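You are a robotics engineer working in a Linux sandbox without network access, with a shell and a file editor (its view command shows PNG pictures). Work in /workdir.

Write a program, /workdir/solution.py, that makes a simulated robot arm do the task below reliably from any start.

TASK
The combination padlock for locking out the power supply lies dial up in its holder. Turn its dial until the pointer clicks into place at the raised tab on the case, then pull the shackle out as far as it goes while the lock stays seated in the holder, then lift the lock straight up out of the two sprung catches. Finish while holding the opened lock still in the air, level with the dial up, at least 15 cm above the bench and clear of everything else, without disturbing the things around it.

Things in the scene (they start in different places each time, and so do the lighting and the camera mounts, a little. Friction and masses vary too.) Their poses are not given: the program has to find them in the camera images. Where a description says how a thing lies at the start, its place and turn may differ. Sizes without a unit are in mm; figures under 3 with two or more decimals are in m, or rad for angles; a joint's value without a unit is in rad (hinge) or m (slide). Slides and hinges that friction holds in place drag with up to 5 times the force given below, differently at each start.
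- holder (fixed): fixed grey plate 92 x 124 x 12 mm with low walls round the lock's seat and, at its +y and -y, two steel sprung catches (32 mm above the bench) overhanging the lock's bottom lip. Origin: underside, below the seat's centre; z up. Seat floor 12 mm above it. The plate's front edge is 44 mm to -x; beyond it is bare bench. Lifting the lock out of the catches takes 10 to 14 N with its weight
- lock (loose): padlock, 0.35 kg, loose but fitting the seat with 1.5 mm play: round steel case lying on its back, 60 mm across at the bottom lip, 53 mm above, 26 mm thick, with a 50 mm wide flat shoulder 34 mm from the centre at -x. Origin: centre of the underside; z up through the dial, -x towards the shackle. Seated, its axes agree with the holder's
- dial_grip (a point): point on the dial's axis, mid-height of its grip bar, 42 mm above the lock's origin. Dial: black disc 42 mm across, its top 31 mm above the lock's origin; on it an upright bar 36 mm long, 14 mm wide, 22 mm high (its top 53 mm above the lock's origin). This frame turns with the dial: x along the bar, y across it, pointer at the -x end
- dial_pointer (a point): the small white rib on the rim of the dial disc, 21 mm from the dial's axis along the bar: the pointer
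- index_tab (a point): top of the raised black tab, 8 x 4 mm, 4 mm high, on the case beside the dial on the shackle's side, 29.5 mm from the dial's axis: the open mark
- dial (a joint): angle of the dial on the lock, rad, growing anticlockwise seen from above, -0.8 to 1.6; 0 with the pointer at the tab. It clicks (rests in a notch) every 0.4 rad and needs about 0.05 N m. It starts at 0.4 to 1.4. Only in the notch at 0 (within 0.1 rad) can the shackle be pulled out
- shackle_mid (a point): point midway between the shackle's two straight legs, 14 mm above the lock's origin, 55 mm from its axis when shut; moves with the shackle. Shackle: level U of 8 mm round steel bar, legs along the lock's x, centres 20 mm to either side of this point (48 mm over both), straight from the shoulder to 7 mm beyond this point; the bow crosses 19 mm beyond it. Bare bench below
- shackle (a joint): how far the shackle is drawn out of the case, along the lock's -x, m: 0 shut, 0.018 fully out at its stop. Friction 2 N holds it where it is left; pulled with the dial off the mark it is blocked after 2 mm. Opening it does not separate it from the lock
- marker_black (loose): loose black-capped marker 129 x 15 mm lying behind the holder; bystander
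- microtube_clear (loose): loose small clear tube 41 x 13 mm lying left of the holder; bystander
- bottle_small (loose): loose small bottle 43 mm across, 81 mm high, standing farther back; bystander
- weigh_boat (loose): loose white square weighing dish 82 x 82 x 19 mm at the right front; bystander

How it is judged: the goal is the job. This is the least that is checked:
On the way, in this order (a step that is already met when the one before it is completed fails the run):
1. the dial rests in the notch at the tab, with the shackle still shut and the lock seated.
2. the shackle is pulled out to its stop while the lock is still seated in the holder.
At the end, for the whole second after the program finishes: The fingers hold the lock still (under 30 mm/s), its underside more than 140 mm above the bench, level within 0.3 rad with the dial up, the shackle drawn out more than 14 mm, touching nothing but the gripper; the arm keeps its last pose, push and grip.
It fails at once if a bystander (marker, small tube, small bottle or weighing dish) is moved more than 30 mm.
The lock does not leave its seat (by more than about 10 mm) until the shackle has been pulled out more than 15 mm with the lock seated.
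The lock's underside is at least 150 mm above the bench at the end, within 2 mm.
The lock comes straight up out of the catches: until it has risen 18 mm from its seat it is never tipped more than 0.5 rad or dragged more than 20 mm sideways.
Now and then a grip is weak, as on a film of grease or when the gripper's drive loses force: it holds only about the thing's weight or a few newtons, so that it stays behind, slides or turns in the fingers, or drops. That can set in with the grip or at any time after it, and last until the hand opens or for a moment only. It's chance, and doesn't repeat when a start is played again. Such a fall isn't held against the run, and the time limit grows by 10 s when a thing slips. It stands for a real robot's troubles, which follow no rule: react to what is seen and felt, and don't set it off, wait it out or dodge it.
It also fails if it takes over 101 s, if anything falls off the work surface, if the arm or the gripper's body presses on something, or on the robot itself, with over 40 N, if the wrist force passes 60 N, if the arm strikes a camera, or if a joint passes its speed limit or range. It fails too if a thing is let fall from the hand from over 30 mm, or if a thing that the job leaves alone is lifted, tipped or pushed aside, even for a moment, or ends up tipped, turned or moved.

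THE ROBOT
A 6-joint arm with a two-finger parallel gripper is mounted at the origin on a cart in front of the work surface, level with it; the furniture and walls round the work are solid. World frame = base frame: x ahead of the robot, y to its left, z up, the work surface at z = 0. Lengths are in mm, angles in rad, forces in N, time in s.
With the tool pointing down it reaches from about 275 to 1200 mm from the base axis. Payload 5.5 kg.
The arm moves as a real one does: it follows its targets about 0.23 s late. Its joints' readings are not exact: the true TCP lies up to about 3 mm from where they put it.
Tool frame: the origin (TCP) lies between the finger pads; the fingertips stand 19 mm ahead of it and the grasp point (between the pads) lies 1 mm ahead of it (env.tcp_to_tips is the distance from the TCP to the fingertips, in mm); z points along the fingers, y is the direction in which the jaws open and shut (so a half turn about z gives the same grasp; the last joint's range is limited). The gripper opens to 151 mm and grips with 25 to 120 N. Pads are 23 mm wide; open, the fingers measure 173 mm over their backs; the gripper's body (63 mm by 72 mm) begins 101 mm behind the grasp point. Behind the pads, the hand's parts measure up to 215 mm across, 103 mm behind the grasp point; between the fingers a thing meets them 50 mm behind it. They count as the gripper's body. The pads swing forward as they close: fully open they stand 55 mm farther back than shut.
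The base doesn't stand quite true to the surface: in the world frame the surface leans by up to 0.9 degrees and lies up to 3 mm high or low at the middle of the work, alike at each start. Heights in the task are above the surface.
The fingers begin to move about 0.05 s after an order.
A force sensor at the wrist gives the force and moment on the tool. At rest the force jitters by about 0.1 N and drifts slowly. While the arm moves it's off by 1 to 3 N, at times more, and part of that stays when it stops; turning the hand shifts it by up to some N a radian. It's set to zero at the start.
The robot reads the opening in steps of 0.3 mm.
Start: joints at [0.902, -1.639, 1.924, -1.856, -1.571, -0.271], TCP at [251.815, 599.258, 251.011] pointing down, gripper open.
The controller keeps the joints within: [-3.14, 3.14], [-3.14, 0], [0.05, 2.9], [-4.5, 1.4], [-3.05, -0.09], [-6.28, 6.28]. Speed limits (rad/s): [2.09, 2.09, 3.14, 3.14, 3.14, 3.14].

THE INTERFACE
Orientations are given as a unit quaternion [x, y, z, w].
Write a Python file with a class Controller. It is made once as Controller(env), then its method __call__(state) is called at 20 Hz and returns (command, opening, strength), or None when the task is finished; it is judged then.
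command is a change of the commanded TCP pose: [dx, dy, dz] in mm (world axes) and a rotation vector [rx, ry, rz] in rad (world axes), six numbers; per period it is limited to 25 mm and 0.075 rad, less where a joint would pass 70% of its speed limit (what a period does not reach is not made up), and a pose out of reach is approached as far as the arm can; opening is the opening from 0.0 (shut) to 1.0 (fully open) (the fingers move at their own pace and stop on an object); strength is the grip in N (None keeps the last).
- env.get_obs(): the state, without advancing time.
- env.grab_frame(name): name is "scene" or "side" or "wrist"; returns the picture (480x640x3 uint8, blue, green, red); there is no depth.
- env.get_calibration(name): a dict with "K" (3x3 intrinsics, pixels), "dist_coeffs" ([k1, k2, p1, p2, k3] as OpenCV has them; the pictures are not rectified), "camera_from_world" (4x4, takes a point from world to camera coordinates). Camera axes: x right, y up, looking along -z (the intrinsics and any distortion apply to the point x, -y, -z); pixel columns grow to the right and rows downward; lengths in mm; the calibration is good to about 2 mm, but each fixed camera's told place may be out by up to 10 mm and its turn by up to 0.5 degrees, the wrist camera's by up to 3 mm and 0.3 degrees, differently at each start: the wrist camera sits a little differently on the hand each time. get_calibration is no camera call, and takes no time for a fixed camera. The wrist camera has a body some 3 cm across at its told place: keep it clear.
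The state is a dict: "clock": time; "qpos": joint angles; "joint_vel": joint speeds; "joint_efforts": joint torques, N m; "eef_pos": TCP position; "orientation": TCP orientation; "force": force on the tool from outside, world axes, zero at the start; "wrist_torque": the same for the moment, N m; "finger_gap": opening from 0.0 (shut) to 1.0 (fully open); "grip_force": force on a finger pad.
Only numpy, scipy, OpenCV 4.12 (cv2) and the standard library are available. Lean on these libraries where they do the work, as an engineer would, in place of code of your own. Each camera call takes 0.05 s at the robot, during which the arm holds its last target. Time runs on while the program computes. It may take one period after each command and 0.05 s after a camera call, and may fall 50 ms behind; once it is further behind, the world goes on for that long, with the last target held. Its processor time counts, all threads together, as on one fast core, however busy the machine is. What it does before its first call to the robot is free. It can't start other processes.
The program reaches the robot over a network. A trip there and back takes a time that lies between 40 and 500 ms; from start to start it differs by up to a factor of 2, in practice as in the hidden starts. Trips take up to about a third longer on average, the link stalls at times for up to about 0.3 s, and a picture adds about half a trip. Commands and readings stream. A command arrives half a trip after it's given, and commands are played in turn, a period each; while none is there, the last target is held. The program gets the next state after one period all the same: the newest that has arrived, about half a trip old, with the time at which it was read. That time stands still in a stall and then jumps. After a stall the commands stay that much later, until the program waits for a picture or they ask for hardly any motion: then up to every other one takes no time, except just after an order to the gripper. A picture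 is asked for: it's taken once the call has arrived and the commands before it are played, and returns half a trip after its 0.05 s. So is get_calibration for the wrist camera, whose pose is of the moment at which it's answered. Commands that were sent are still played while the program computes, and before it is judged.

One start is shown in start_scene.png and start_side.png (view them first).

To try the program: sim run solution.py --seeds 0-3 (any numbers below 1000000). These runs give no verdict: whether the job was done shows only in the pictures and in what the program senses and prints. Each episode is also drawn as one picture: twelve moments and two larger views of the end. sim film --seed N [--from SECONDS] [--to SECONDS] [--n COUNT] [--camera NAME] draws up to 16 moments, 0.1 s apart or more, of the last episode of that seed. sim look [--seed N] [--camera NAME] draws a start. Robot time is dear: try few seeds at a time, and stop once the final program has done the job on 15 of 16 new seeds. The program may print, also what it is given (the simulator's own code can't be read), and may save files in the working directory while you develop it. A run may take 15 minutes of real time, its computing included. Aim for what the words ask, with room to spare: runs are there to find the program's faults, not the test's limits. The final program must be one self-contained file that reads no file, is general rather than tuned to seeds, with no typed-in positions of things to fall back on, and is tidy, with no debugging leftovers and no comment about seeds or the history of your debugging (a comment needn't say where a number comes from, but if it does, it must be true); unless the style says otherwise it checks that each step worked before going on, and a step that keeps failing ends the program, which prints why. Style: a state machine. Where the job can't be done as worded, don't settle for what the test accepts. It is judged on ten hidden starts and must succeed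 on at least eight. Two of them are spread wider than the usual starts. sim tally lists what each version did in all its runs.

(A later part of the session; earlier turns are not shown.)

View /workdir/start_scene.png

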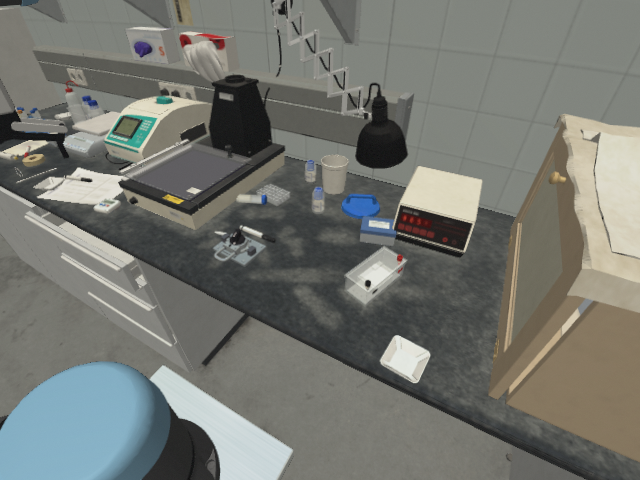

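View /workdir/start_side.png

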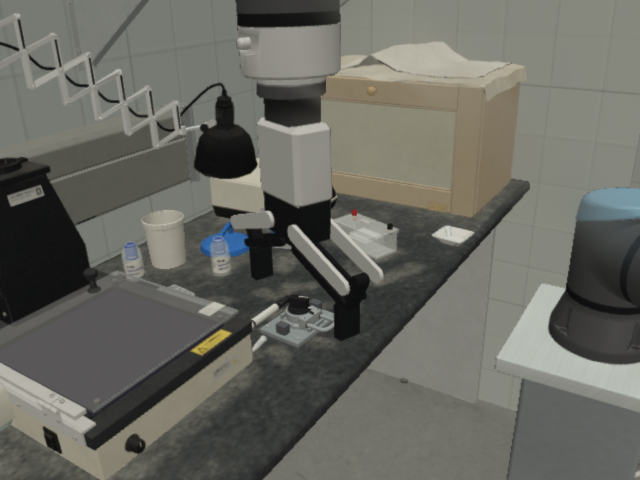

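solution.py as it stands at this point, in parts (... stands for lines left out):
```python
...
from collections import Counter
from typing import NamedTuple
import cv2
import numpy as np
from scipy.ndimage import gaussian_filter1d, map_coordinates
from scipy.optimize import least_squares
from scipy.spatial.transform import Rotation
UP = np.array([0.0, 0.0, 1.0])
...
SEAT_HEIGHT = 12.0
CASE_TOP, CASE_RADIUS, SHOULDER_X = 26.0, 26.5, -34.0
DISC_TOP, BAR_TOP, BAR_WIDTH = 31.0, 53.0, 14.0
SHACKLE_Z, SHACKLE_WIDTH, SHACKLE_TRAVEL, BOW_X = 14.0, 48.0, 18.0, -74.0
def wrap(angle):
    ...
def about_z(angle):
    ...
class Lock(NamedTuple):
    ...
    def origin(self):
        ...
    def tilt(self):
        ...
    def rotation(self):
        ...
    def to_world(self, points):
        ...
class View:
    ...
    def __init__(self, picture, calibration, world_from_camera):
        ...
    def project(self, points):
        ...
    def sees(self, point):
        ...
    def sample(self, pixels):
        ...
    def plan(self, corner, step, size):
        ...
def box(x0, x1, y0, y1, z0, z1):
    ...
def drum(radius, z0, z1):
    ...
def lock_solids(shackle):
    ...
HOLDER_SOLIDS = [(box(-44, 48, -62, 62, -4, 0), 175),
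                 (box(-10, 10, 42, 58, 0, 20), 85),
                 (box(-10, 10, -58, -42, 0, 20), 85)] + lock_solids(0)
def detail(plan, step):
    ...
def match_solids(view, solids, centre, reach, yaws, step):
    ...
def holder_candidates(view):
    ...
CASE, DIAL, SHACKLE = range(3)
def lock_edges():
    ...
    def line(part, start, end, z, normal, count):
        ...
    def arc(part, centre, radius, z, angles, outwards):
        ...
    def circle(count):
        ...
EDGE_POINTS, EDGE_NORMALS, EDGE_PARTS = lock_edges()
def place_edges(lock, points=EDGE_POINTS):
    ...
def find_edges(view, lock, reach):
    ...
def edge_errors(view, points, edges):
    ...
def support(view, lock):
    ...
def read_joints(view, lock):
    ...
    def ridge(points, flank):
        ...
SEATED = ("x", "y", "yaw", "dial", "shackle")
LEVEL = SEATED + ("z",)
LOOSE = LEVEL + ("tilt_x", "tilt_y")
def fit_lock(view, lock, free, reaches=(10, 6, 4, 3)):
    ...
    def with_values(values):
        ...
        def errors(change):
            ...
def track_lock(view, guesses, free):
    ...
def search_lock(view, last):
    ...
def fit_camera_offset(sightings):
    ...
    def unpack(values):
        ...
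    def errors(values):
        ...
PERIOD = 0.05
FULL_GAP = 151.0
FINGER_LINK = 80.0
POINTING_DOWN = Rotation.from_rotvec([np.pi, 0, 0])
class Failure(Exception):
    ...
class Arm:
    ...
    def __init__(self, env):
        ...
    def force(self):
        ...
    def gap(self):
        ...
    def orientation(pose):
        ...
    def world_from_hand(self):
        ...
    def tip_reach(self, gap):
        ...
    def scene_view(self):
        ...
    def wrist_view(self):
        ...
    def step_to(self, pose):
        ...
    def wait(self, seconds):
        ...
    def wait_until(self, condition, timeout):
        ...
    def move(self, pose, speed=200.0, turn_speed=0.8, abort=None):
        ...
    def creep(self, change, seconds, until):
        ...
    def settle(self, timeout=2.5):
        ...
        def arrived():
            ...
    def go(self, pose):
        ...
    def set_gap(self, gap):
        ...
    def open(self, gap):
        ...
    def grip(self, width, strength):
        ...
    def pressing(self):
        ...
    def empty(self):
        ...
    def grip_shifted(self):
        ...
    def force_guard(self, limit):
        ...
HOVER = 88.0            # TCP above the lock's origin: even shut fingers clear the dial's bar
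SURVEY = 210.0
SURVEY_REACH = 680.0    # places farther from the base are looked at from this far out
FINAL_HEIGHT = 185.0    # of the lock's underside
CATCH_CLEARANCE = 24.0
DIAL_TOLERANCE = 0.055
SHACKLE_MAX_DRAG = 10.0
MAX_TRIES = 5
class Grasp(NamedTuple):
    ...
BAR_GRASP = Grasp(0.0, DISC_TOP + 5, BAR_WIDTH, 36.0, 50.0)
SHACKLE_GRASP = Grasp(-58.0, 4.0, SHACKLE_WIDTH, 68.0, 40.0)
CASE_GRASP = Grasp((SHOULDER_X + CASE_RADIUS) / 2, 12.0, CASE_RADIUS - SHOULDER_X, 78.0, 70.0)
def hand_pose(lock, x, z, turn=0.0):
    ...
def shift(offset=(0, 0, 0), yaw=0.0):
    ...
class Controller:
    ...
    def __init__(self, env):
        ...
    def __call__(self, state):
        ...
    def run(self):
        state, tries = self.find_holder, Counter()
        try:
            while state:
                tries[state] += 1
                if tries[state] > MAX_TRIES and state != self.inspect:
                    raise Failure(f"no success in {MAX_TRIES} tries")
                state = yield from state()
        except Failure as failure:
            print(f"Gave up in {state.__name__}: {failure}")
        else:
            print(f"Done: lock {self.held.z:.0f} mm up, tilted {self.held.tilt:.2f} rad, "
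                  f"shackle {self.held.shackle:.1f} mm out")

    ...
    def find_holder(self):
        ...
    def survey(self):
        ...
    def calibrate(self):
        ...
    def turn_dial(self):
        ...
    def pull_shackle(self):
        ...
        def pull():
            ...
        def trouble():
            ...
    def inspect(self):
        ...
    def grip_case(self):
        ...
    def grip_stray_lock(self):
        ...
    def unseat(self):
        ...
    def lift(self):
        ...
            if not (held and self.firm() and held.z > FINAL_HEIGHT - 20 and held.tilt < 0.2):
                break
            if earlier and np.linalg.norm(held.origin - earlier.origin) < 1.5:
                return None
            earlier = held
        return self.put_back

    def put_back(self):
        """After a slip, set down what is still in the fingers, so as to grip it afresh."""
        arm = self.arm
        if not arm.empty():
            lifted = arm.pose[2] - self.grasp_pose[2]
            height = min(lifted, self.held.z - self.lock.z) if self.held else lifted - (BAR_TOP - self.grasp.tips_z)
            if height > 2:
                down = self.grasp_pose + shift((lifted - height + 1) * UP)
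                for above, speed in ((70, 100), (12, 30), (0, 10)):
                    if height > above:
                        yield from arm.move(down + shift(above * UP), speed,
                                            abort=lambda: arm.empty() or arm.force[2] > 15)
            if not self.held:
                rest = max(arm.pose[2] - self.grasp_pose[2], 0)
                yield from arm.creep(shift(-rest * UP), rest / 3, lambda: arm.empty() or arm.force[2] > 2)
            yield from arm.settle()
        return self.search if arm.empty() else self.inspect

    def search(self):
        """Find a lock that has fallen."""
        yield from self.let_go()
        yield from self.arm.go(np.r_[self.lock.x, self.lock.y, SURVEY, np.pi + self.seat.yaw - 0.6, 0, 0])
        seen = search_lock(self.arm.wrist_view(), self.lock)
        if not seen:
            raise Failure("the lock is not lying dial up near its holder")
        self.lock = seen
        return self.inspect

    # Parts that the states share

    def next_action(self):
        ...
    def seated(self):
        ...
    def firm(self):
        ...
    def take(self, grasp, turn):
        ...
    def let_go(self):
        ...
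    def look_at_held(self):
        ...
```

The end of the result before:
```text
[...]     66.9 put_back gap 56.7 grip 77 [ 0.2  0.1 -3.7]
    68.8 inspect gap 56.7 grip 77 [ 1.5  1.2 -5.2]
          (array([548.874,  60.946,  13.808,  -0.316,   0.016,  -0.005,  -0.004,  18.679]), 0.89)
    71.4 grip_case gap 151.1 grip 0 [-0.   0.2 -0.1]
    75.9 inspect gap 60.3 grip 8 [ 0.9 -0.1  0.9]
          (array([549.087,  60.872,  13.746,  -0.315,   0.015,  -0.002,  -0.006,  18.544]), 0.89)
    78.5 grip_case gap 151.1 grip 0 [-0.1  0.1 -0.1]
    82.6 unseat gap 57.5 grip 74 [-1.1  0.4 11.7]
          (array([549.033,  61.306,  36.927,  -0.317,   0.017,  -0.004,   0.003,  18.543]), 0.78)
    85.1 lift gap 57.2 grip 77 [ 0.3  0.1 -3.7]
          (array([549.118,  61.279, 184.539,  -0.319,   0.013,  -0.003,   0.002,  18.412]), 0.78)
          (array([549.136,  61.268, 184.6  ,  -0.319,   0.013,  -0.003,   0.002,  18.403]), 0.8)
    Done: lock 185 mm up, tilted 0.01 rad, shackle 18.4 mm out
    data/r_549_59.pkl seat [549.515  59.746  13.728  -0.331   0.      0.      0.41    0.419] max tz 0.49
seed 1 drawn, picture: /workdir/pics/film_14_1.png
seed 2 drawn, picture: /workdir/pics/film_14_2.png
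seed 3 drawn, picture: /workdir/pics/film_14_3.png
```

```bash
cd /workdir; python3 - <<'E'
s=open('solution.py').read()
a=s.index('    def put_back');b=s.index('    def search(self')
s=s[:a]+'''    def put_back(self):
        """After a slip, set down what is still in the fingers, so as to grip it afresh."""
        arm = self.arm
        if arm.empty():
            print("The lock has slipped out of the fingers")
            return self.search
        print("The grip on the lock is not sound: setting it down")
        lifted = arm.pose[2] - self.grasp_pose[2]
        longest_slide = BAR_TOP - self.grasp.tips_z
        height = min(lifted, self.held.z - self.lock.z) if self.held else lifted - longest_slide
        down = self.grasp_pose + shift((lifted - height) * UP)
        for above, speed in ((70, 100), (13, 30), (1, 10)):
            if height > above:
                yield from arm.move(down + shift(above * UP), speed, abort=lambda: arm.empty() or arm.force[2] > 15)
        if not self.held:
            rest = max(arm.pose[2] - self.grasp_pose[2], 0)
            yield from arm.creep(shift(-rest * UP), rest / 3, lambda: arm.empty() or arm.force[2] > 2)
        yield from arm.settle()
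        if arm.empty() or arm.pose[2] > self.grasp_pose[2] + CATCH_CLEARANCE + 1 and arm.force[2] < 2:
            yield from self.look_at_held()
            if not self.held or self.held.z - self.lock.z > 15:
                return self.put_back
        return self.inspect

'''+s[b:]
s=s.replace("if arm.empty() or arm.pose[2] > self.grasp_pose[2] + CATCH_CLEARANCE + 1 and arm.force[2] < 2:","maybe_aloft = arm.pose[2] > self.grasp_pose[2] + CATCH_CLEARANCE + 1 and arm.force[2] < 2\n        if arm.empty() or maybe_aloft:")
a='''                if tries[state] > MAX_TRIES and state != self.inspect:
                    raise Failure(f"no success in {MAX_TRIES} tries")
'''
assert a in s
s=s.replace(a,'''                if tries[state] > 1 and state != self.inspect:
                    if tries[state] > MAX_TRIES:
                        raise Failure(f"no success in {MAX_TRIES} tries")
                    print(f"Trying {state.__name__} again")
''')
open('solution.py','w').write(s)
E
python3 -m pyflakes solution.py 2>&1|head; sed -n '/the arm$/,$p' solution.py; sim run solution.py --seeds 100-107
```

```text
# ---------------------------------------------------------------- the arm

PERIOD = 0.05
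FULL_GAP = 151.0
FINGER_LINK = 80.0
POINTING_DOWN = Rotation.from_rotvec([np.pi, 0, 0])


class Failure(Exception):
    """The job cannot go on."""


class Arm:
    """Motion, gripper and cameras. The generators yield one command per period.

    A pose is [x, y, z, yaw, tilt_x, tilt_y] of the TCP; the yaw is that of the camera's side.
    """

    def __init__(self, env):
        self.env = env
        self.state = env.get_obs()
        self.opening, self.strength = 1.0, 40.0
        self.gripped_gap = FULL_GAP
        ahead = Rotation.from_quat(self.state["orientation"]).apply([1, 0, 0])
        self.pose = np.r_[self.state["eef_pos"], np.arctan2(ahead[1], ahead[0]), 0, 0]
        self.calibration = env.get_calibration("wrist")
        self.hand_from_camera = np.linalg.inv(self.calibration["camera_from_world"] @ self.world_from_hand())

    @property
    def force(self):
        return np.array(self.state["force"])

    @property
    def gap(self):
        return self.state["finger_gap"] * FULL_GAP

    @staticmethod
    def orientation(pose):
        return Lock(*pose).rotation * POINTING_DOWN

    def world_from_hand(self):
        matrix = np.eye(4)
        matrix[:3, :3] = Rotation.from_quat(self.state["orientation"]).as_matrix()
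        matrix[:3, 3] = self.state["eef_pos"]
        return matrix

    def tip_reach(self, gap):
        """How far the fingertips stand ahead of the TCP at this gap."""
        return self.env.tcp_to_tips - FINGER_LINK + np.sqrt(FINGER_LINK ** 2 - (gap / 2) ** 2)

    def scene_view(self):
        calibration = self.env.get_calibration("scene")
        return View(self.env.grab_frame("scene"), calibration, np.linalg.inv(calibration["camera_from_world"]))

    def wrist_view(self):
        picture = self.env.grab_frame("wrist")
        self.state = self.env.get_obs()
        return View(picture, self.calibration, self.world_from_hand() @ self.hand_from_camera)

    def step_to(self, pose):
        turn = self.orientation(pose) * self.orientation(self.pose).inv()
        command = np.r_[pose[:3] - self.pose[:3], turn.as_rotvec()]
        self.pose = np.array(pose)
        return command

    def wait(self, seconds):
        yield from self.wait_until(lambda: False, seconds)

    def wait_until(self, condition, timeout):
        for _ in range(round(timeout / PERIOD)):
            if condition():
                return True
            yield np.zeros(6)
        return False

    def move(self, pose, speed=200.0, turn_speed=0.8, abort=None):
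        """Move smoothly at these mean speeds; returns False if `abort` cut the move short."""
        start, change = self.pose, pose - self.pose
        distance = np.linalg.norm(change[:3])
        seconds = max(distance / speed, np.sqrt(distance / 200), np.linalg.norm(change[3:]) / turn_speed, 0.2)
        for phase in np.linspace(0, np.pi, int(seconds / PERIOD) + 2)[1:]:
            if abort and abort():
                return False
            yield self.step_to(start + change * (1 - np.cos(phase)) / 2)
        return True

    def creep(self, change, seconds, until):
        """Move at a steady speed; returns whether `until` came true on the way."""
        steps = int(seconds / PERIOD) + 1
        for _ in range(steps):
            if until():
                return True
            yield self.step_to(self.pose + change / steps)
        return False

    def settle(self, timeout=2.5):
        """Wait until the readings show the arm at rest at its target, allowing for its give."""
        def arrived():
            turn = Rotation.from_quat(self.state["orientation"]) * self.orientation(self.pose).inv()
            give = 1 + 0.5 * np.linalg.norm(self.force)
            return (np.linalg.norm(self.state["eef_pos"] - self.pose[:3]) < 0.6 * give
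                    and turn.magnitude() < 0.01 and np.abs(self.state["joint_vel"]).max() < 0.006)

        return (yield from self.wait_until(arrived, timeout))

    def go(self, pose):
        """Move through free space and come to rest."""
        yield from self.move(pose)
        if not (yield from self.settle(timeout=5.0)):
            raise Failure("the arm does not reach its target")

    def set_gap(self, gap):
        self.opening = gap / FULL_GAP

    def open(self, gap):
        self.set_gap(gap)
        if not (yield from self.wait_until(lambda: abs(self.gap - gap) < 3, 6.0)):
            raise Failure("the fingers do not open")

    def grip(self, width, strength):
        """Close the fingers; returns whether they press on a thing of this width."""
        self.opening, self.strength = 0.0, strength
        yield from self.wait_until(lambda: self.gap < width + 2, 2.5)
        yield from self.wait(0.3)
        yield from self.wait_until(self.pressing, 0.5)
        self.gripped_gap = self.gap
        return -6 < self.gap - width < 2 and self.pressing()

    def pressing(self):
        return self.state["grip_force"] > 0.5 * self.strength

    def empty(self):
        return self.gap < 5 or self.state["grip_force"] < 0.2

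    def grip_shifted(self):
        return abs(self.gap - self.gripped_gap) > 4

    def force_guard(self, limit):
        """A test of whether the force has changed by more than `limit` from what it is now."""
        before = self.force
        return lambda: np.linalg.norm(self.force - before) > limit


# ---------------------------------------------------------------- the job

HOVER = 88.0            # TCP above the lock's origin: even shut fingers clear the dial's bar
SURVEY = 210.0
SURVEY_REACH = 680.0    # places farther from the base are looked at from this far out
FINAL_HEIGHT = 185.0    # of the lock's underside
CATCH_CLEARANCE = 24.0
DIAL_TOLERANCE = 0.055
SHACKLE_MAX_DRAG = 10.0
MAX_TRIES = 5


class Grasp(NamedTuple):
    """A grasp on the lock: where the fingertips go in the lock's frame, and how they close."""
    x: float
    tips_z: float
    width: float
    approach_gap: float
    strength: float


BAR_GRASP = Grasp(0.0, DISC_TOP + 5, BAR_WIDTH, 36.0, 50.0)
SHACKLE_GRASP = Grasp(-58.0, 4.0, SHACKLE_WIDTH, 68.0, 40.0)
CASE_GRASP = Grasp((SHOULDER_X + CASE_RADIUS) / 2, 12.0, CASE_RADIUS - SHOULDER_X, 78.0, 70.0)


def hand_pose(lock, x, z, turn=0.0):
    """Arm pose with the TCP at (x, 0, z) of the lock; unturned, the camera is on the shackle's side."""
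    return np.r_[lock.to_world([x, 0, z]), lock.yaw + np.pi + turn, lock.tilt_x, lock.tilt_y]


def shift(offset=(0, 0, 0), yaw=0.0):
    return np.r_[offset, yaw, 0, 0]


class Controller:
    """State machine. Each state is a generator that yields commands and returns the next state."""

    def __init__(self, env):
        self.arm = Arm(env)
        self.candidates = []
        self.seat = None        # the lock as first measured, in its seat
        self.lock = None        # the lock where it last lay
        self.held = None        # the lock as last seen after lifting
        self.grasp = None
        self.grasp_pose = None
        self.free_force = None  # the force reading just before the last grasp
        self.commands = self.run()

    def __call__(self, state):
        self.arm.state = state
        command = next(self.commands, None)
        return None if command is None else (command, self.arm.opening, self.arm.strength)

    def run(self):
        state, tries = self.find_holder, Counter()
        try:
            while state:
                tries[state] += 1
                if tries[state] > 1 and state != self.inspect:
                    if tries[state] > MAX_TRIES:
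                        raise Failure(f"no success in {MAX_TRIES} tries")
                    print(f"Trying {state.__name__} again")
                state = yield from state()
        except Failure as failure:
            print(f"Gave up in {state.__name__}: {failure}")
        else:
            print(f"Done: lock {self.held.z:.0f} mm up, tilted {self.held.tilt:.2f} rad, "
                  f"shackle {self.held.shackle:.1f} mm out")

    # States

    def find_holder(self):
        yield from self.arm.settle()
        self.candidates = holder_candidates(self.arm.scene_view())
        return self.survey

    def survey(self):
        """Check the best remaining candidate from high above."""
        if not self.candidates:
            raise Failure("the holder is nowhere to be seen")
        guess = self.candidates[0]
        self.candidates = [other for other in self.candidates if np.linalg.norm(other.origin - guess.origin) > 40]
        pose = hand_pose(guess, 0, SURVEY, -0.6)
        pose[:2] *= min(1, SURVEY_REACH / np.linalg.norm(pose[:2]))
        yield from self.arm.go(pose)
        view = self.arm.wrist_view()
        _, match = match_solids(view, HOLDER_SOLIDS, guess.origin, 80, guess.yaw + np.linspace(-0.5, 0.5, 11), 2.0)
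        self.lock = track_lock(view, [match], SEATED)
        return self.calibrate if self.lock else self.survey

    def calibrate(self):
        """Look from two sides, which shows up the error in the wrist camera's told place."""
        sightings = []
        for turn in (self.lock.dial - 1.7, self.lock.dial):
            yield from self.arm.go(hand_pose(self.lock, 0, HOVER, turn))
            view = self.arm.wrist_view()
            seen = track_lock(view, [self.lock], LEVEL)
            if not seen:
                return self.calibrate
            sightings.append((view, self.arm.pose[3], seen))
        lock, offset = fit_camera_offset(sightings)
        if np.linalg.norm(offset) > 10 or abs(lock.z - SEAT_HEIGHT) > 15:
            return self.calibrate
        self.arm.hand_from_camera[:3, 3] += POINTING_DOWN.apply(offset)
        self.seat = self.lock = lock
        return self.next_action()

    def turn_dial(self):
        """Turn until the pointer is at the tab. The lock twists in its seat, so look and correct."""
        arm = self.arm
        if not (yield from self.take(BAR_GRASP, self.lock.dial)):
            return self.inspect
        overloaded = arm.force_guard(30)
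        for _ in range(4):
            before = self.lock.dial
            stopped = yield from arm.creep(shift(yaw=-before), abs(before) / 0.4,
                                           lambda: overloaded() or arm.grip_shifted())
            yield from arm.settle()
            seen = None if stopped else track_lock(arm.wrist_view(), [self.lock], SEATED)
            if not seen:
                break
            self.lock = seen
            if not DIAL_TOLERANCE / 2 < abs(seen.dial) < 0.9 * abs(before):
                break
        return self.inspect

    def pull_shackle(self):
        """Square the lock in its seat, then draw the shackle until the force shows its stop."""
        arm = self.arm
        grasp = SHACKLE_GRASP._replace(x=SHACKLE_GRASP.x - self.lock.shackle)
        if not (yield from self.take(grasp, 0.0)):
            return self.inspect
        overloaded = arm.force_guard(28)
        outwards = self.seat.rotation.apply([-1, 0, 0])

        def pull():
            return (self.free_force - arm.force) @ outwards

        def trouble():
            return overloaded() or arm.grip_shifted()

        travel = SHACKLE_TRAVEL - self.lock.shackle
        square = hand_pose(self.seat, grasp.x, grasp.tips_z + arm.tip_reach(grasp.width))
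        yield from arm.move(square, speed=12, abort=trouble)
        yield from arm.move(square + shift(travel * outwards), speed=10, abort=trouble)
        enough = max(pull() + 4, SHACKLE_MAX_DRAG + 2)
        yield from arm.creep(shift(8 * outwards), 4.0, lambda: trouble() or pull() > enough)
        yield from arm.settle()
        self.lock = self.seat._replace(shackle=SHACKLE_TRAVEL)
        return self.inspect

    def inspect(self):
        """Let go, rise and see how far the job has come."""
        arm = self.arm
        yield from self.let_go()
        turn = np.clip(arm.pose[3] - np.pi - self.lock.yaw, -np.pi / 2, np.pi / 2)
        yield from arm.go(hand_pose(self.lock._replace(tilt_x=0, tilt_y=0), 0, HOVER, turn))
        yield from arm.open(FULL_GAP)
        view = arm.wrist_view()
        seen = track_lock(view, [self.lock, self.lock._replace(shackle=0)], LOOSE)
        if not seen:
            return self.search
        self.lock = seen
        if not self.seated():
            return self.grip_stray_lock
        self.lock = fit_lock(view, seen._replace(z=self.seat.z, tilt_x=0, tilt_y=0), SEATED, reaches=(6, 3))
        return self.next_action()

    def grip_case(self):
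        """Grip between shoulder and back, one finger inside the shackle, clear of the catches."""
        gripped = yield from self.take(CASE_GRASP, -np.pi / 2)
        return self.unseat if gripped else self.inspect

    def grip_stray_lock(self):
        """Pick up a lock that has slipped and is not in its seat, by the bar, which stands clear."""
        if self.lock.shackle < SHACKLE_TRAVEL - 3:
            raise Failure("the lock is out of its seat and its shackle is not out")
        if self.lock.tilt > 0.7:
            raise Failure("the lock lies too steeply to be gripped")
        heading = wrap(2 * (self.lock.yaw + self.lock.dial)) / 2
        gripped = yield from self.take(BAR_GRASP._replace(strength=CASE_GRASP.strength), heading - self.lock.yaw)
        return self.unseat if gripped else self.inspect

    def unseat(self):
        """Lift straight up out of the catches and see whether the lock came along."""
        arm = self.arm
        yield from arm.move(arm.pose + shift(CATCH_CLEARANCE * UP), speed=20,
                            abort=lambda: arm.grip_shifted() or arm.force[2] < -35)
        expected = yield from self.look_at_held()
        if self.held and self.firm() and abs(self.held.z - expected.z) < 5 and self.held.tilt < expected.tilt + 0.15:
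            return self.lift
        return self.put_back

    def lift(self):
        """Raise the lock and check that it hangs level and does not slide."""
        arm = self.arm
        goal = np.r_[self.grasp_pose[:3] + (FINAL_HEIGHT - self.lock.z) * UP, self.grasp_pose[3], 0, 0]
        yield from arm.move(goal, speed=100, abort=arm.grip_shifted)
        earlier = None
        for _ in range(4):
            yield from self.look_at_held()
            held = self.held
            if not (held and self.firm() and held.z > FINAL_HEIGHT - 20 and held.tilt < 0.2):
                break
            if earlier and np.linalg.norm(held.origin - earlier.origin) < 1.5:
                return None
            earlier = held
        return self.put_back

    def put_back(self):
        """After a slip, set down what is still in the fingers, so as to grip it afresh."""
        arm = self.arm
        if arm.empty():
            print("The lock has slipped out of the fingers")
            return self.search
        print("The grip on the lock is not sound: setting it down")
        lifted = arm.pose[2] - self.grasp_pose[2]
        longest_slide = BAR_TOP - self.grasp.tips_z
        height = min(lifted, self.held.z - self.lock.z) if self.held else lifted - longest_slide
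        down = self.grasp_pose + shift((lifted - height) * UP)
        for above, speed in ((70, 100), (13, 30), (1, 10)):
            if height > above:
                yield from arm.move(down + shift(above * UP), speed, abort=lambda: arm.empty() or arm.force[2] > 15)
        if not self.held:
            rest = max(arm.pose[2] - self.grasp_pose[2], 0)
            yield from arm.creep(shift(-rest * UP), rest / 3, lambda: arm.empty() or arm.force[2] > 2)
        yield from arm.settle()
        maybe_aloft = arm.pose[2] > self.grasp_pose[2] + CATCH_CLEARANCE + 1 and arm.force[2] < 2
        if arm.empty() or maybe_aloft:
            yield from self.look_at_held()
            if not self.held or self.held.z - self.lock.z > 15:
                return self.put_back
        return self.inspect

    def search(self):
        """Find a lock that has fallen."""
        yield from self.let_go()
        yield from self.arm.go(np.r_[self.lock.x, self.lock.y, SURVEY, np.pi + self.seat.yaw - 0.6, 0, 0])
        seen = search_lock(self.arm.wrist_view(), self.lock)
        if not seen:
            raise Failure("the lock is not lying dial up near its holder")
        self.lock = seen
        return self.inspect

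    # Parts that the states share

    def next_action(self):
        if self.lock.shackle > SHACKLE_TRAVEL - 0.7:
            return self.grip_case
        if abs(self.lock.dial) > DIAL_TOLERANCE and self.lock.shackle < 3:
            return self.turn_dial
        return self.pull_shackle

    def seated(self):
        return (np.linalg.norm(self.lock.origin - self.seat.origin) < 6 and self.lock.tilt < 0.1
                and abs(wrap(self.lock.yaw - self.seat.yaw)) < 0.35)

    def firm(self):
        return self.arm.pressing() and not self.arm.grip_shifted()

    def take(self, grasp, turn):
        """Come down on a grasp and close; returns whether the fingers hold it."""
        arm = self.arm
        self.grasp = grasp
        self.grasp_pose = hand_pose(self.lock, grasp.x, grasp.tips_z + arm.tip_reach(grasp.width), turn)
        arm.set_gap(grasp.approach_gap)
        yield from arm.go(hand_pose(self.lock, grasp.x, HOVER, turn))
        yield from arm.open(grasp.approach_gap)
        self.free_force = arm.force
        blocked = arm.force_guard(8)
        yield from arm.move(self.grasp_pose, speed=35, abort=blocked)
        yield from arm.settle()
        return not blocked() and (yield from arm.grip(grasp.width, grasp.strength))

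    def let_go(self):
        """Open the fingers and draw them back until they are clear of the lock."""
        arm = self.arm
        yield from arm.open(max(self.grasp.approach_gap, min(arm.gap, FULL_GAP)))
        back = arm.orientation(arm.pose).apply(-UP)
        distance = HOVER - (arm.pose[:3] - self.lock.origin) @ back
        if distance > 0:
            yield from arm.move(arm.pose + shift(distance * back), speed=80)
        arm.set_gap(FULL_GAP)

    def look_at_held(self):
        """Measure the lifted lock into `self.held`; returns where it should be."""
        arm = self.arm
        yield from arm.settle()
        turn = arm.orientation(arm.pose) * arm.orientation(self.grasp_pose).inv()
        x, y, z = arm.pose[:3] + turn.apply(self.lock.origin - self.grasp_pose[:3])
        expected = self.lock._replace(x=x, y=y, z=z, tilt_x=arm.pose[4], tilt_y=arm.pose[5])
        slid = expected._replace(z=max(z - 25, self.lock.z))
        self.held = track_lock(arm.wrist_view(), [expected, slid], LOOSE)
        yield from arm.wait(PERIOD)     # for fresh readings of the grip
        return expected
seed 100: ran (50.58 s, 2.61 s of it while the program computed)
  peaks (forces smoothed over 0.04 s; joint_speed as a share of its limit): {'wrist_N': 19.24, 'joint_speed': 0.39}
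  printed:
    Done: lock 184 mm up, tilted 0.02 rad, shackle 18.0 mm out
seed 101: ran (54.33 s, 2.57 s of it while the program computed)
  peaks (forces smoothed over 0.04 s; joint_speed as a share of its limit): {'wrist_N': 20.19, 'joint_speed': 0.46}
  printed:
    Done: lock 184 mm up, tilted 0.02 rad, shackle 18.8 mm out
seed 102: ran (48.28 s, 2.56 s of it while the program computed)
  peaks (forces smoothed over 0.04 s; joint_speed as a share of its limit): {'wrist_N': 27.65, 'joint_speed': 0.41}
  printed:
    Done: lock 184 mm up, tilted 0.02 rad, shackle 18.0 mm out
seed 103: ran (56.33 s, 2.58 s of it while the program computed)
  peaks (forces smoothed over 0.04 s; joint_speed as a share of its limit): {'wrist_N': 19.71, 'joint_speed': 0.45}
  printed:
    Done: lock 184 mm up, tilted 0.02 rad, shackle 18.9 mm out
seed 104: ran (51.53 s, 2.42 s of it while the program computed)
  peaks (forces smoothed over 0.04 s; joint_speed as a share of its limit): {'wrist_N': 17.88, 'joint_speed': 0.38}
  printed:
    Done: lock 184 mm up, tilted 0.02 rad, shackle 18.0 mm out
seed 105: ran (52.03 s, 2.52 s of it while the program computed)
  peaks (forces smoothed over 0.04 s; joint_speed as a share of its limit): {'wrist_N': 18.52, 'joint_speed': 0.45}
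  printed:
    Done: lock 184 mm up, tilted 0.02 rad, shackle 18.3 mm out
seed 106: ran (49.89 s, 2.52 s of it while the program computed)
  peaks (forces smoothed over 0.04 s; joint_speed as a share of its limit): {'wrist_N': 19.23, 'joint_speed': 0.44}
  printed:
    Done: lock 185 mm up, tilted 0.01 rad, shackle 18.0 mm out
seed 107: ran (50.14 s, 2.54 s of it while the program computed)
  peaks (forces smoothed over 0.04 s; joint_speed as a share of its limit): {'wrist_N': 20.21, 'joint_speed': 0.43}
  printed:
    Done: lock 184 mm up, tilted 0.02 rad, shackle 18.1 mm out
seed 100 drawn, picture: /workdir/pics/film_22_100.png
seed 101 drawn, picture: /workdir/pics/film_22_101.png
seed 102 drawn, picture: /workdir/pics/film_22_102.png
seed 103 drawn, picture: /workdir/pics/film_22_103.png
seed 104 drawn, picture: /workdir/pics/film_22_104.png
seed 105 drawn, picture: /workdir/pics/film_22_105.png
seed 106 drawn, picture: /workdir/pics/film_22_106.png
seed 107 drawn, picture: /workdir/pics/film_22_107.png
8 run
```

```bash
cd /workdir; sim run solution.py --seeds 108-115 | grep -v -e printed -e drawn; sim tally; python3 - <<'E'
import cv2,glob,numpy as np
I=[cv2.resize(cv2.imread(glob.glob('pics/film_*_%d.png'%s)[0])[675:],(900,338),interpolation=cv2.INTER_AREA) for s in range(100,116)]
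for n,J in(('m.png',I[:8]),('m2.png',I[8:])):cv2.imwrite(n,np.vstack([np.hstack(J[i:i+2]) for i in range(0,8,2)]))
E
```

View /workdir/m.png

View /workdir/m2.png

```text
seed 108: ran (54.41 s, 2.42 s of it while the program computed)
  peaks (forces smoothed over 0.04 s; joint_speed as a share of its limit): {'wrist_N': 18.42, 'joint_speed': 0.41}
    Done: lock 185 mm up, tilted 0.01 rad, shackle 18.3 mm out
seed 109: ran (60.38 s, 2.67 s of it while the program computed)
  peaks (forces smoothed over 0.04 s; joint_speed as a share of its limit): {'wrist_N': 20.12, 'joint_speed': 0.43}
    Trying grip_case again
    Done: lock 181 mm up, tilted 0.02 rad, shackle 18.5 mm out
seed 110: ran (52.02 s, 2.56 s of it while the program computed)
  peaks (forces smoothed over 0.04 s; joint_speed as a share of its limit): {'wrist_N': 17.87, 'joint_speed': 0.39}
    Done: lock 184 mm up, tilted 0.03 rad, shackle 18.6 mm out
seed 111: ran (50.53 s, 2.74 s of it while the program computed)
  peaks (forces smoothed over 0.04 s; joint_speed as a share of its limit): {'wrist_N': 19.16, 'joint_speed': 0.5}
    Done: lock 185 mm up, tilted 0.01 rad, shackle 18.1 mm out
seed 112: ran (48.37 s, 2.58 s of it while the program computed)
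  peaks (forces smoothed over 0.04 s; joint_speed as a share of its limit): {'wrist_N': 18.28, 'joint_speed': 0.41}
    Done: lock 184 mm up, tilted 0.02 rad, shackle 18.6 mm out
seed 113: ran (51.03 s, 2.55 s of it while the program computed)
  peaks (forces smoothed over 0.04 s; joint_speed as a share of its limit): {'wrist_N': 18.97, 'joint_speed': 0.57}
    Done: lock 185 mm up, tilted 0.01 rad, shackle 18.2 mm out
seed 114: ran (62.98 s, 2.67 s of it while the program computed)
  peaks (forces smoothed over 0.04 s; joint_speed as a share of its limit): {'wrist_N': 23.1, 'joint_speed': 0.58}
    Trying grip_case again
    Done: lock 184 mm up, tilted 0.01 rad, shackle 18.0 mm out
seed 115: ran (53.56 s, 2.42 s of it while the program computed)
  peaks (forces smoothed over 0.04 s; joint_speed as a share of its limit): {'wrist_N': 28.58, 'joint_speed': 0.57}
    Done: lock 182 mm up, tilted 0.02 rad, shackle 18.3 mm out
8 run
version 1, probe.py: 1 runs, on seeds 0; peak wrist force 0 N, highest fall 0 mm, largest shift of a thing to be left alone 0 mm
version 2, probe.py: 1 runs, on seeds 0; peak wrist force 2 N, highest fall 0 mm, largest shift of a thing to be left alone 0 mm
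version 3, e1.py: 1 runs, on seeds 0; peak wrist force 22 N, highest fall 0 mm, largest shift of a thing to be left alone 0 mm
version 4, dev.py: 4 runs, on seeds 1-4; peak wrist force 20 N, highest fall 0 mm, largest shift of a thing to be left alone 0 mm
version 5, devf.py: 4 runs, on seeds 1-4; peak wrist force 20 N, highest fall 126 mm, largest shift of a thing to be left alone 0 mm
version 6, devf.py: 3 runs, on seeds 1-3; peak wrist force 20 N, highest fall 0 mm, largest shift of a thing to be left alone 0 mm
version 7, solution.py as it stands: 16 runs, on seeds 100-115; peak wrist force 29 N, highest fall 0 mm, largest shift of a thing to be left alone 0 mm
```

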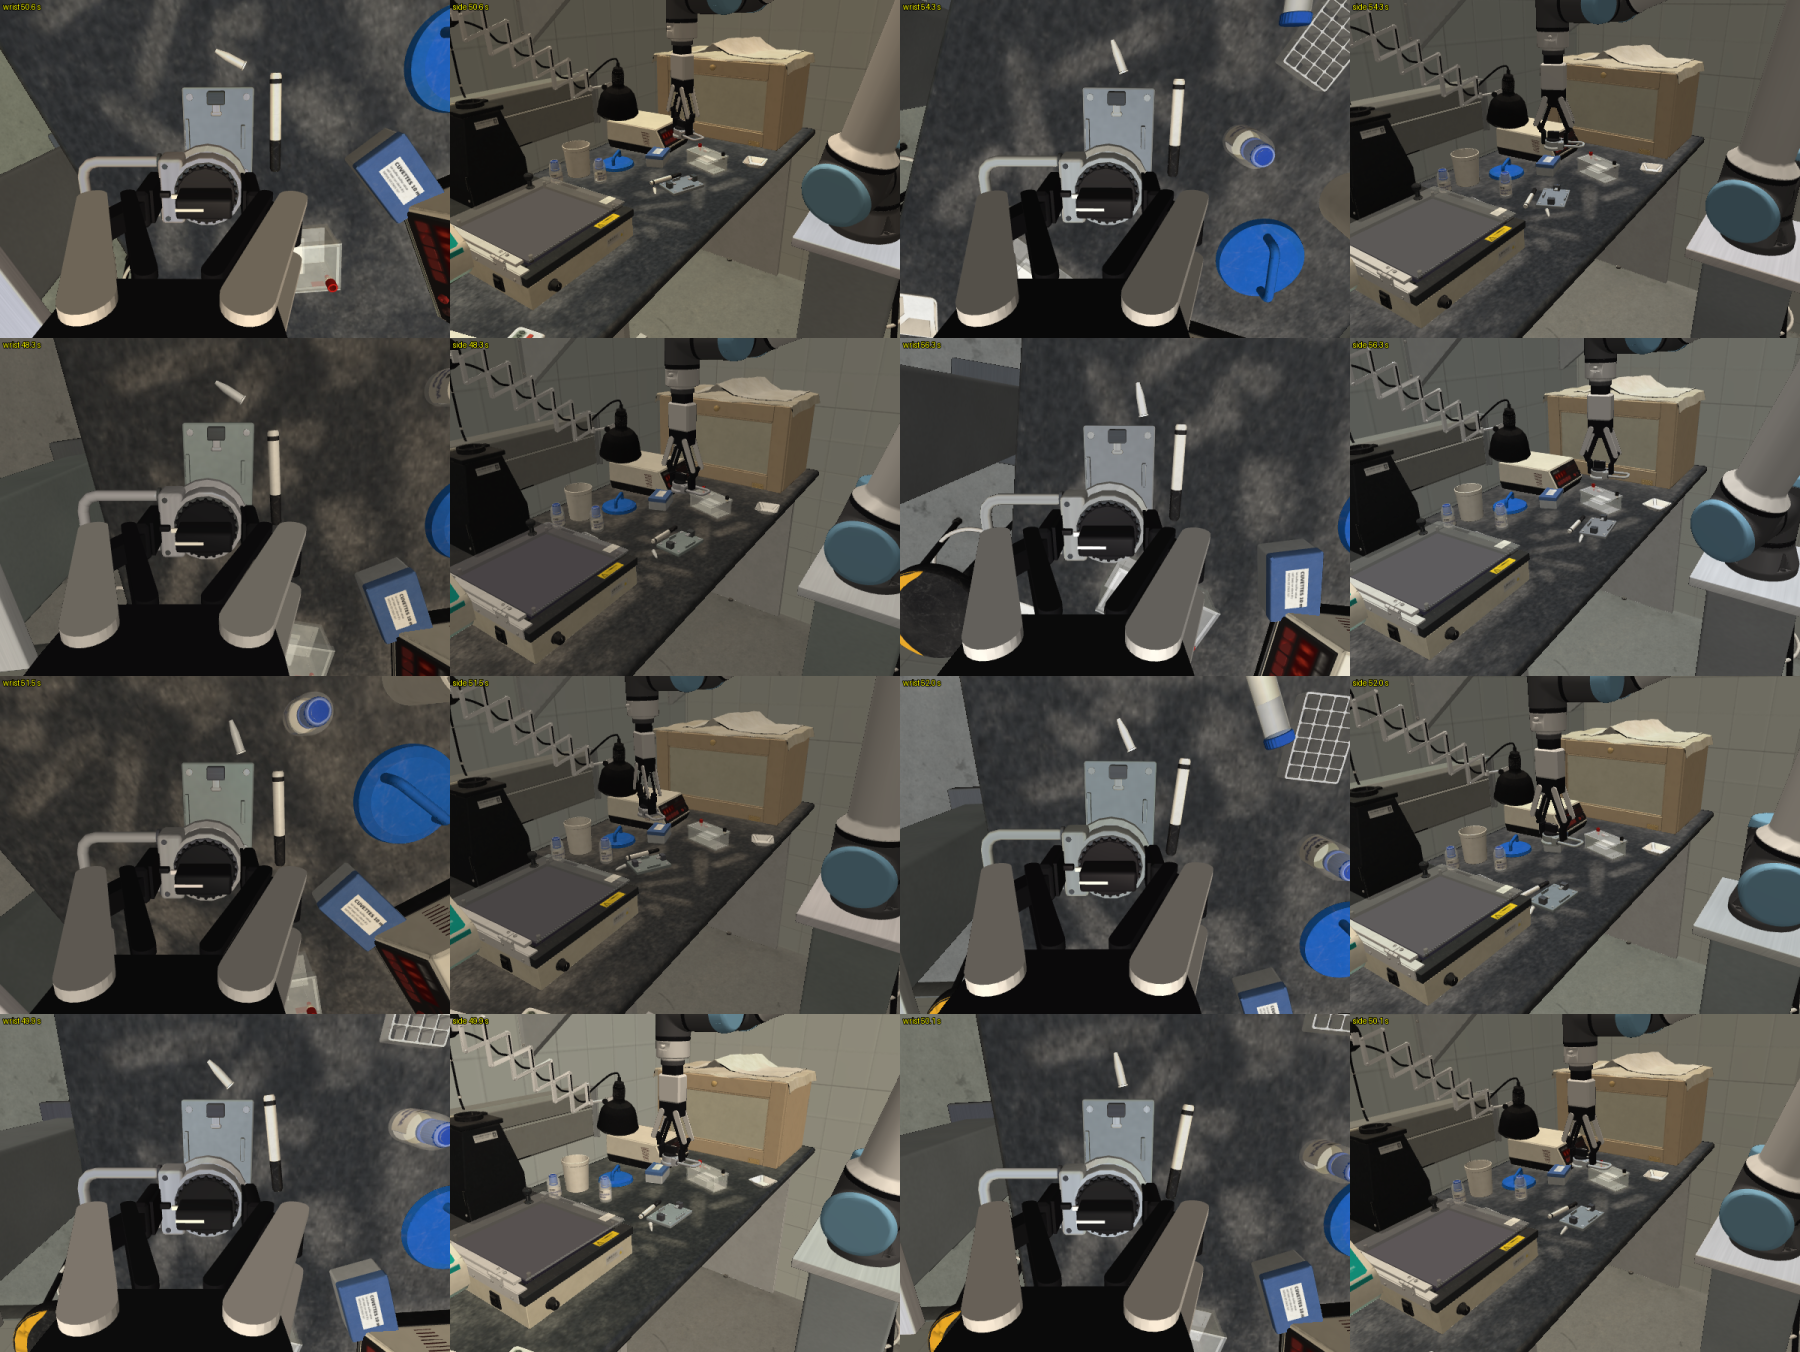

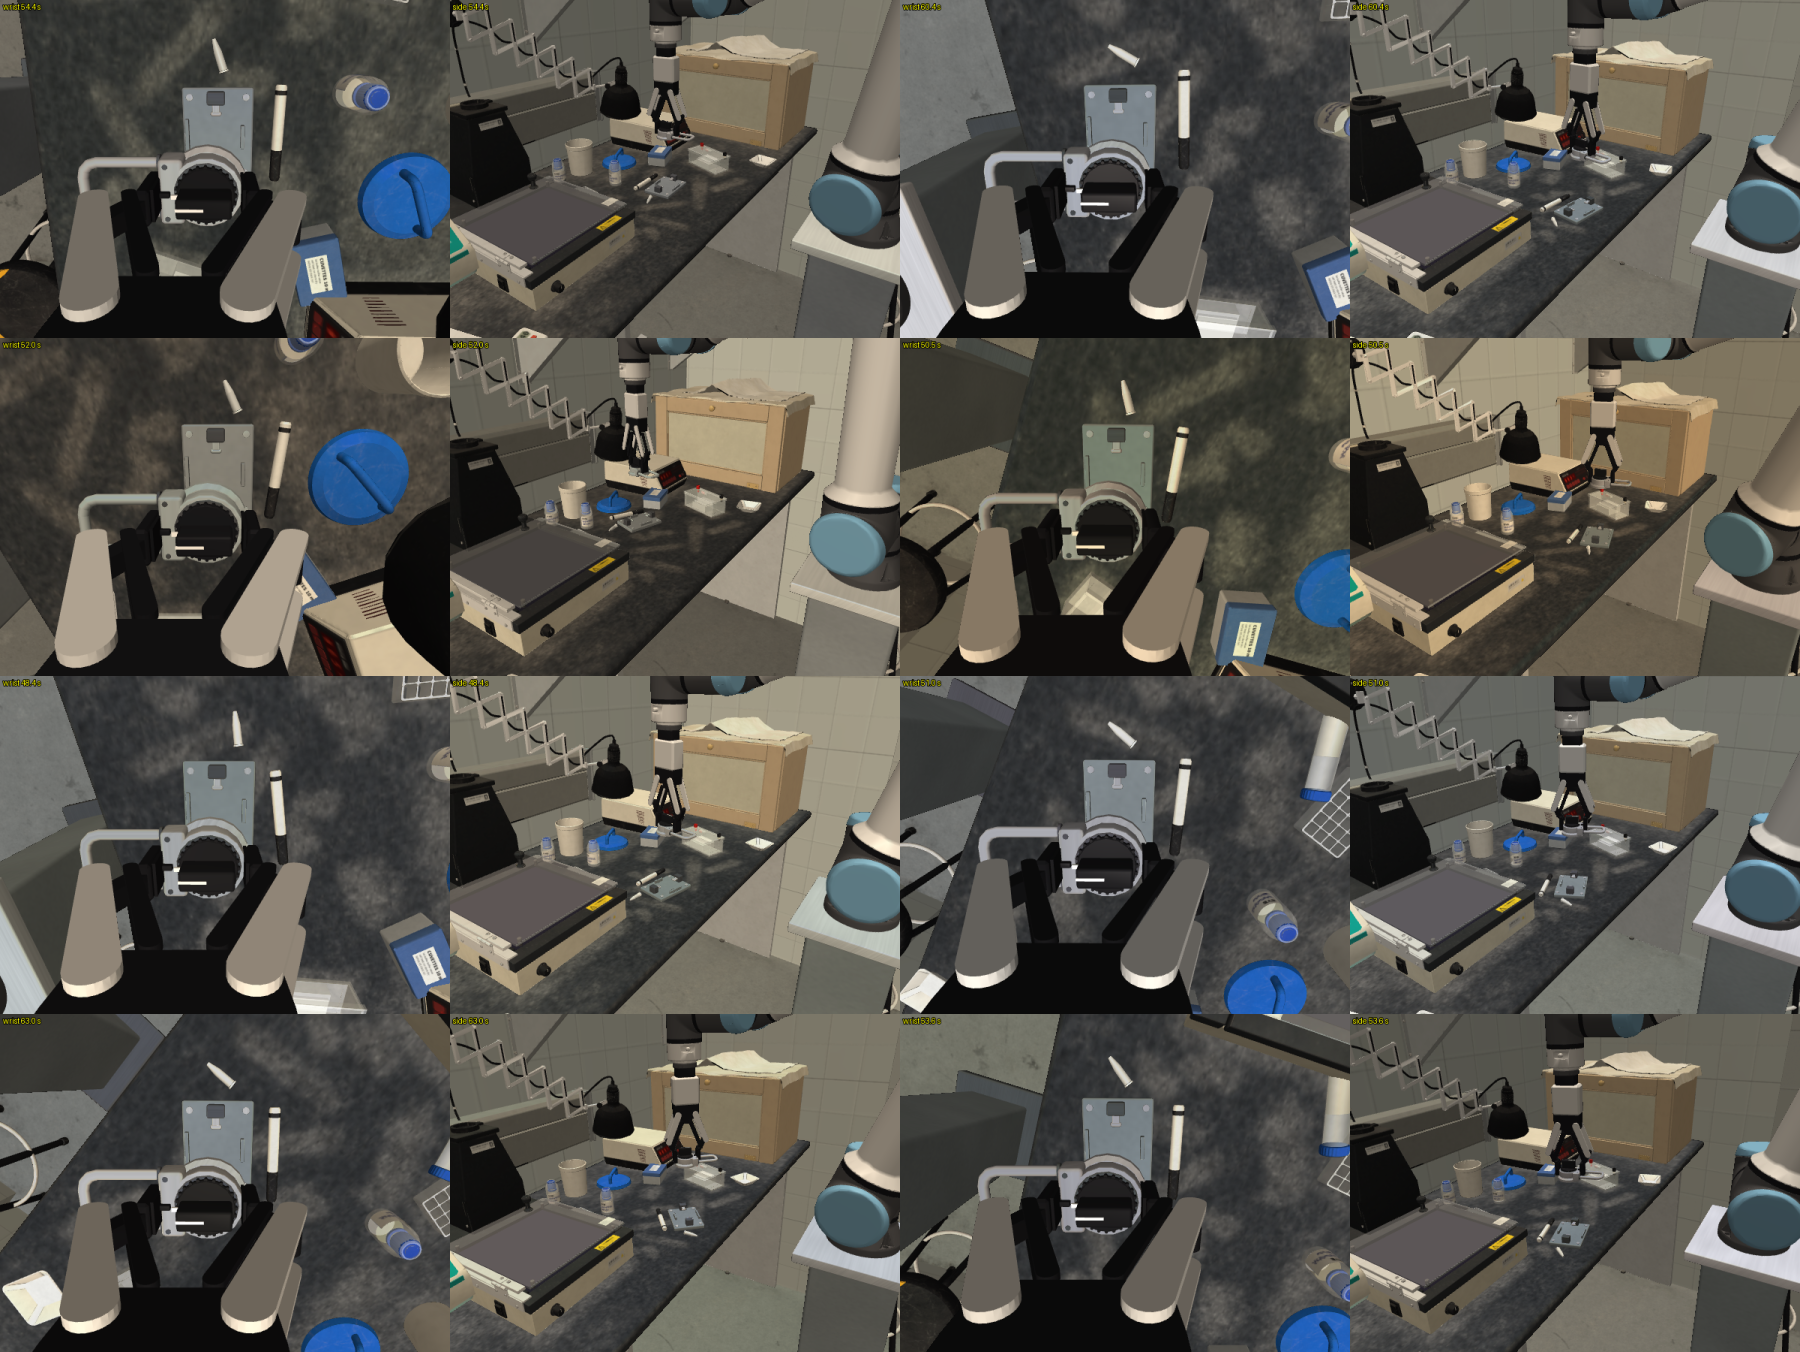

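```bash
cd /workdir; a=$(sim film --seed 109 --from 40 --to 47 --n 12 --camera wrist|cut -d' ' -f2); b=$(sim film --seed 114 --from 42 --to 49 --n 12 --camera wrist|cut -d' ' -f2); python3 -c "
import cv2,numpy as np;cv2.imwrite('m.png',np.vstack([cv2.imread('$a'),cv2.imread('$b')]))"; grep -nE "seed|pickle|[^.f] open\(" solution.py
```

View /workdir/m.png

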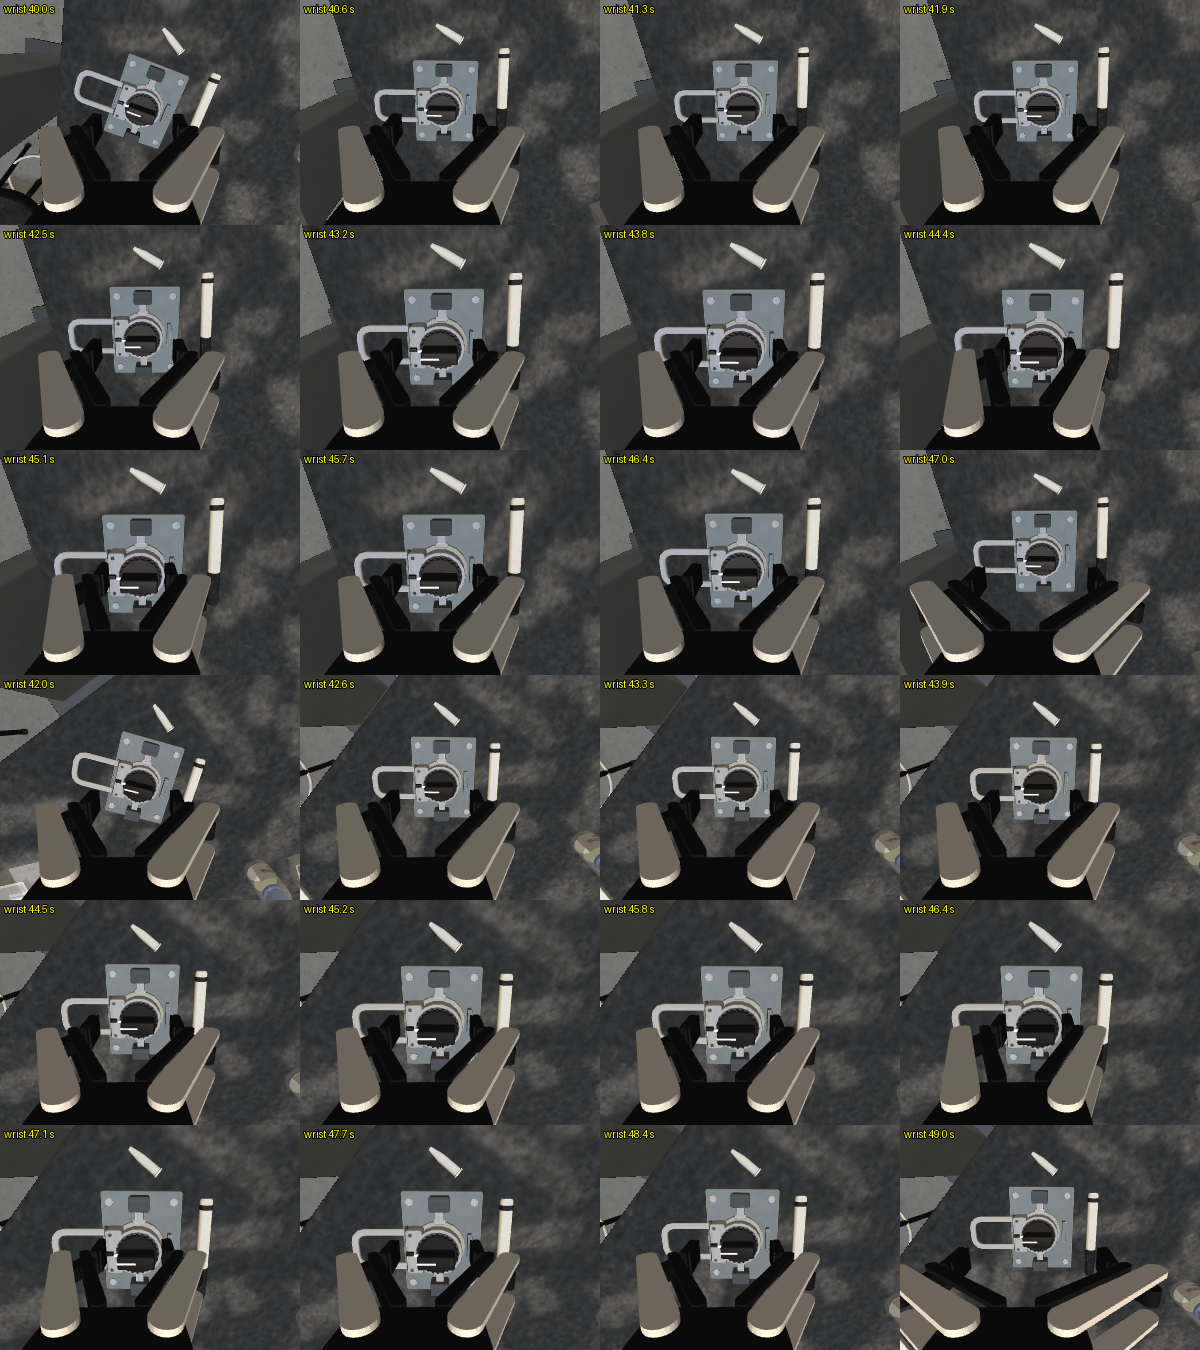

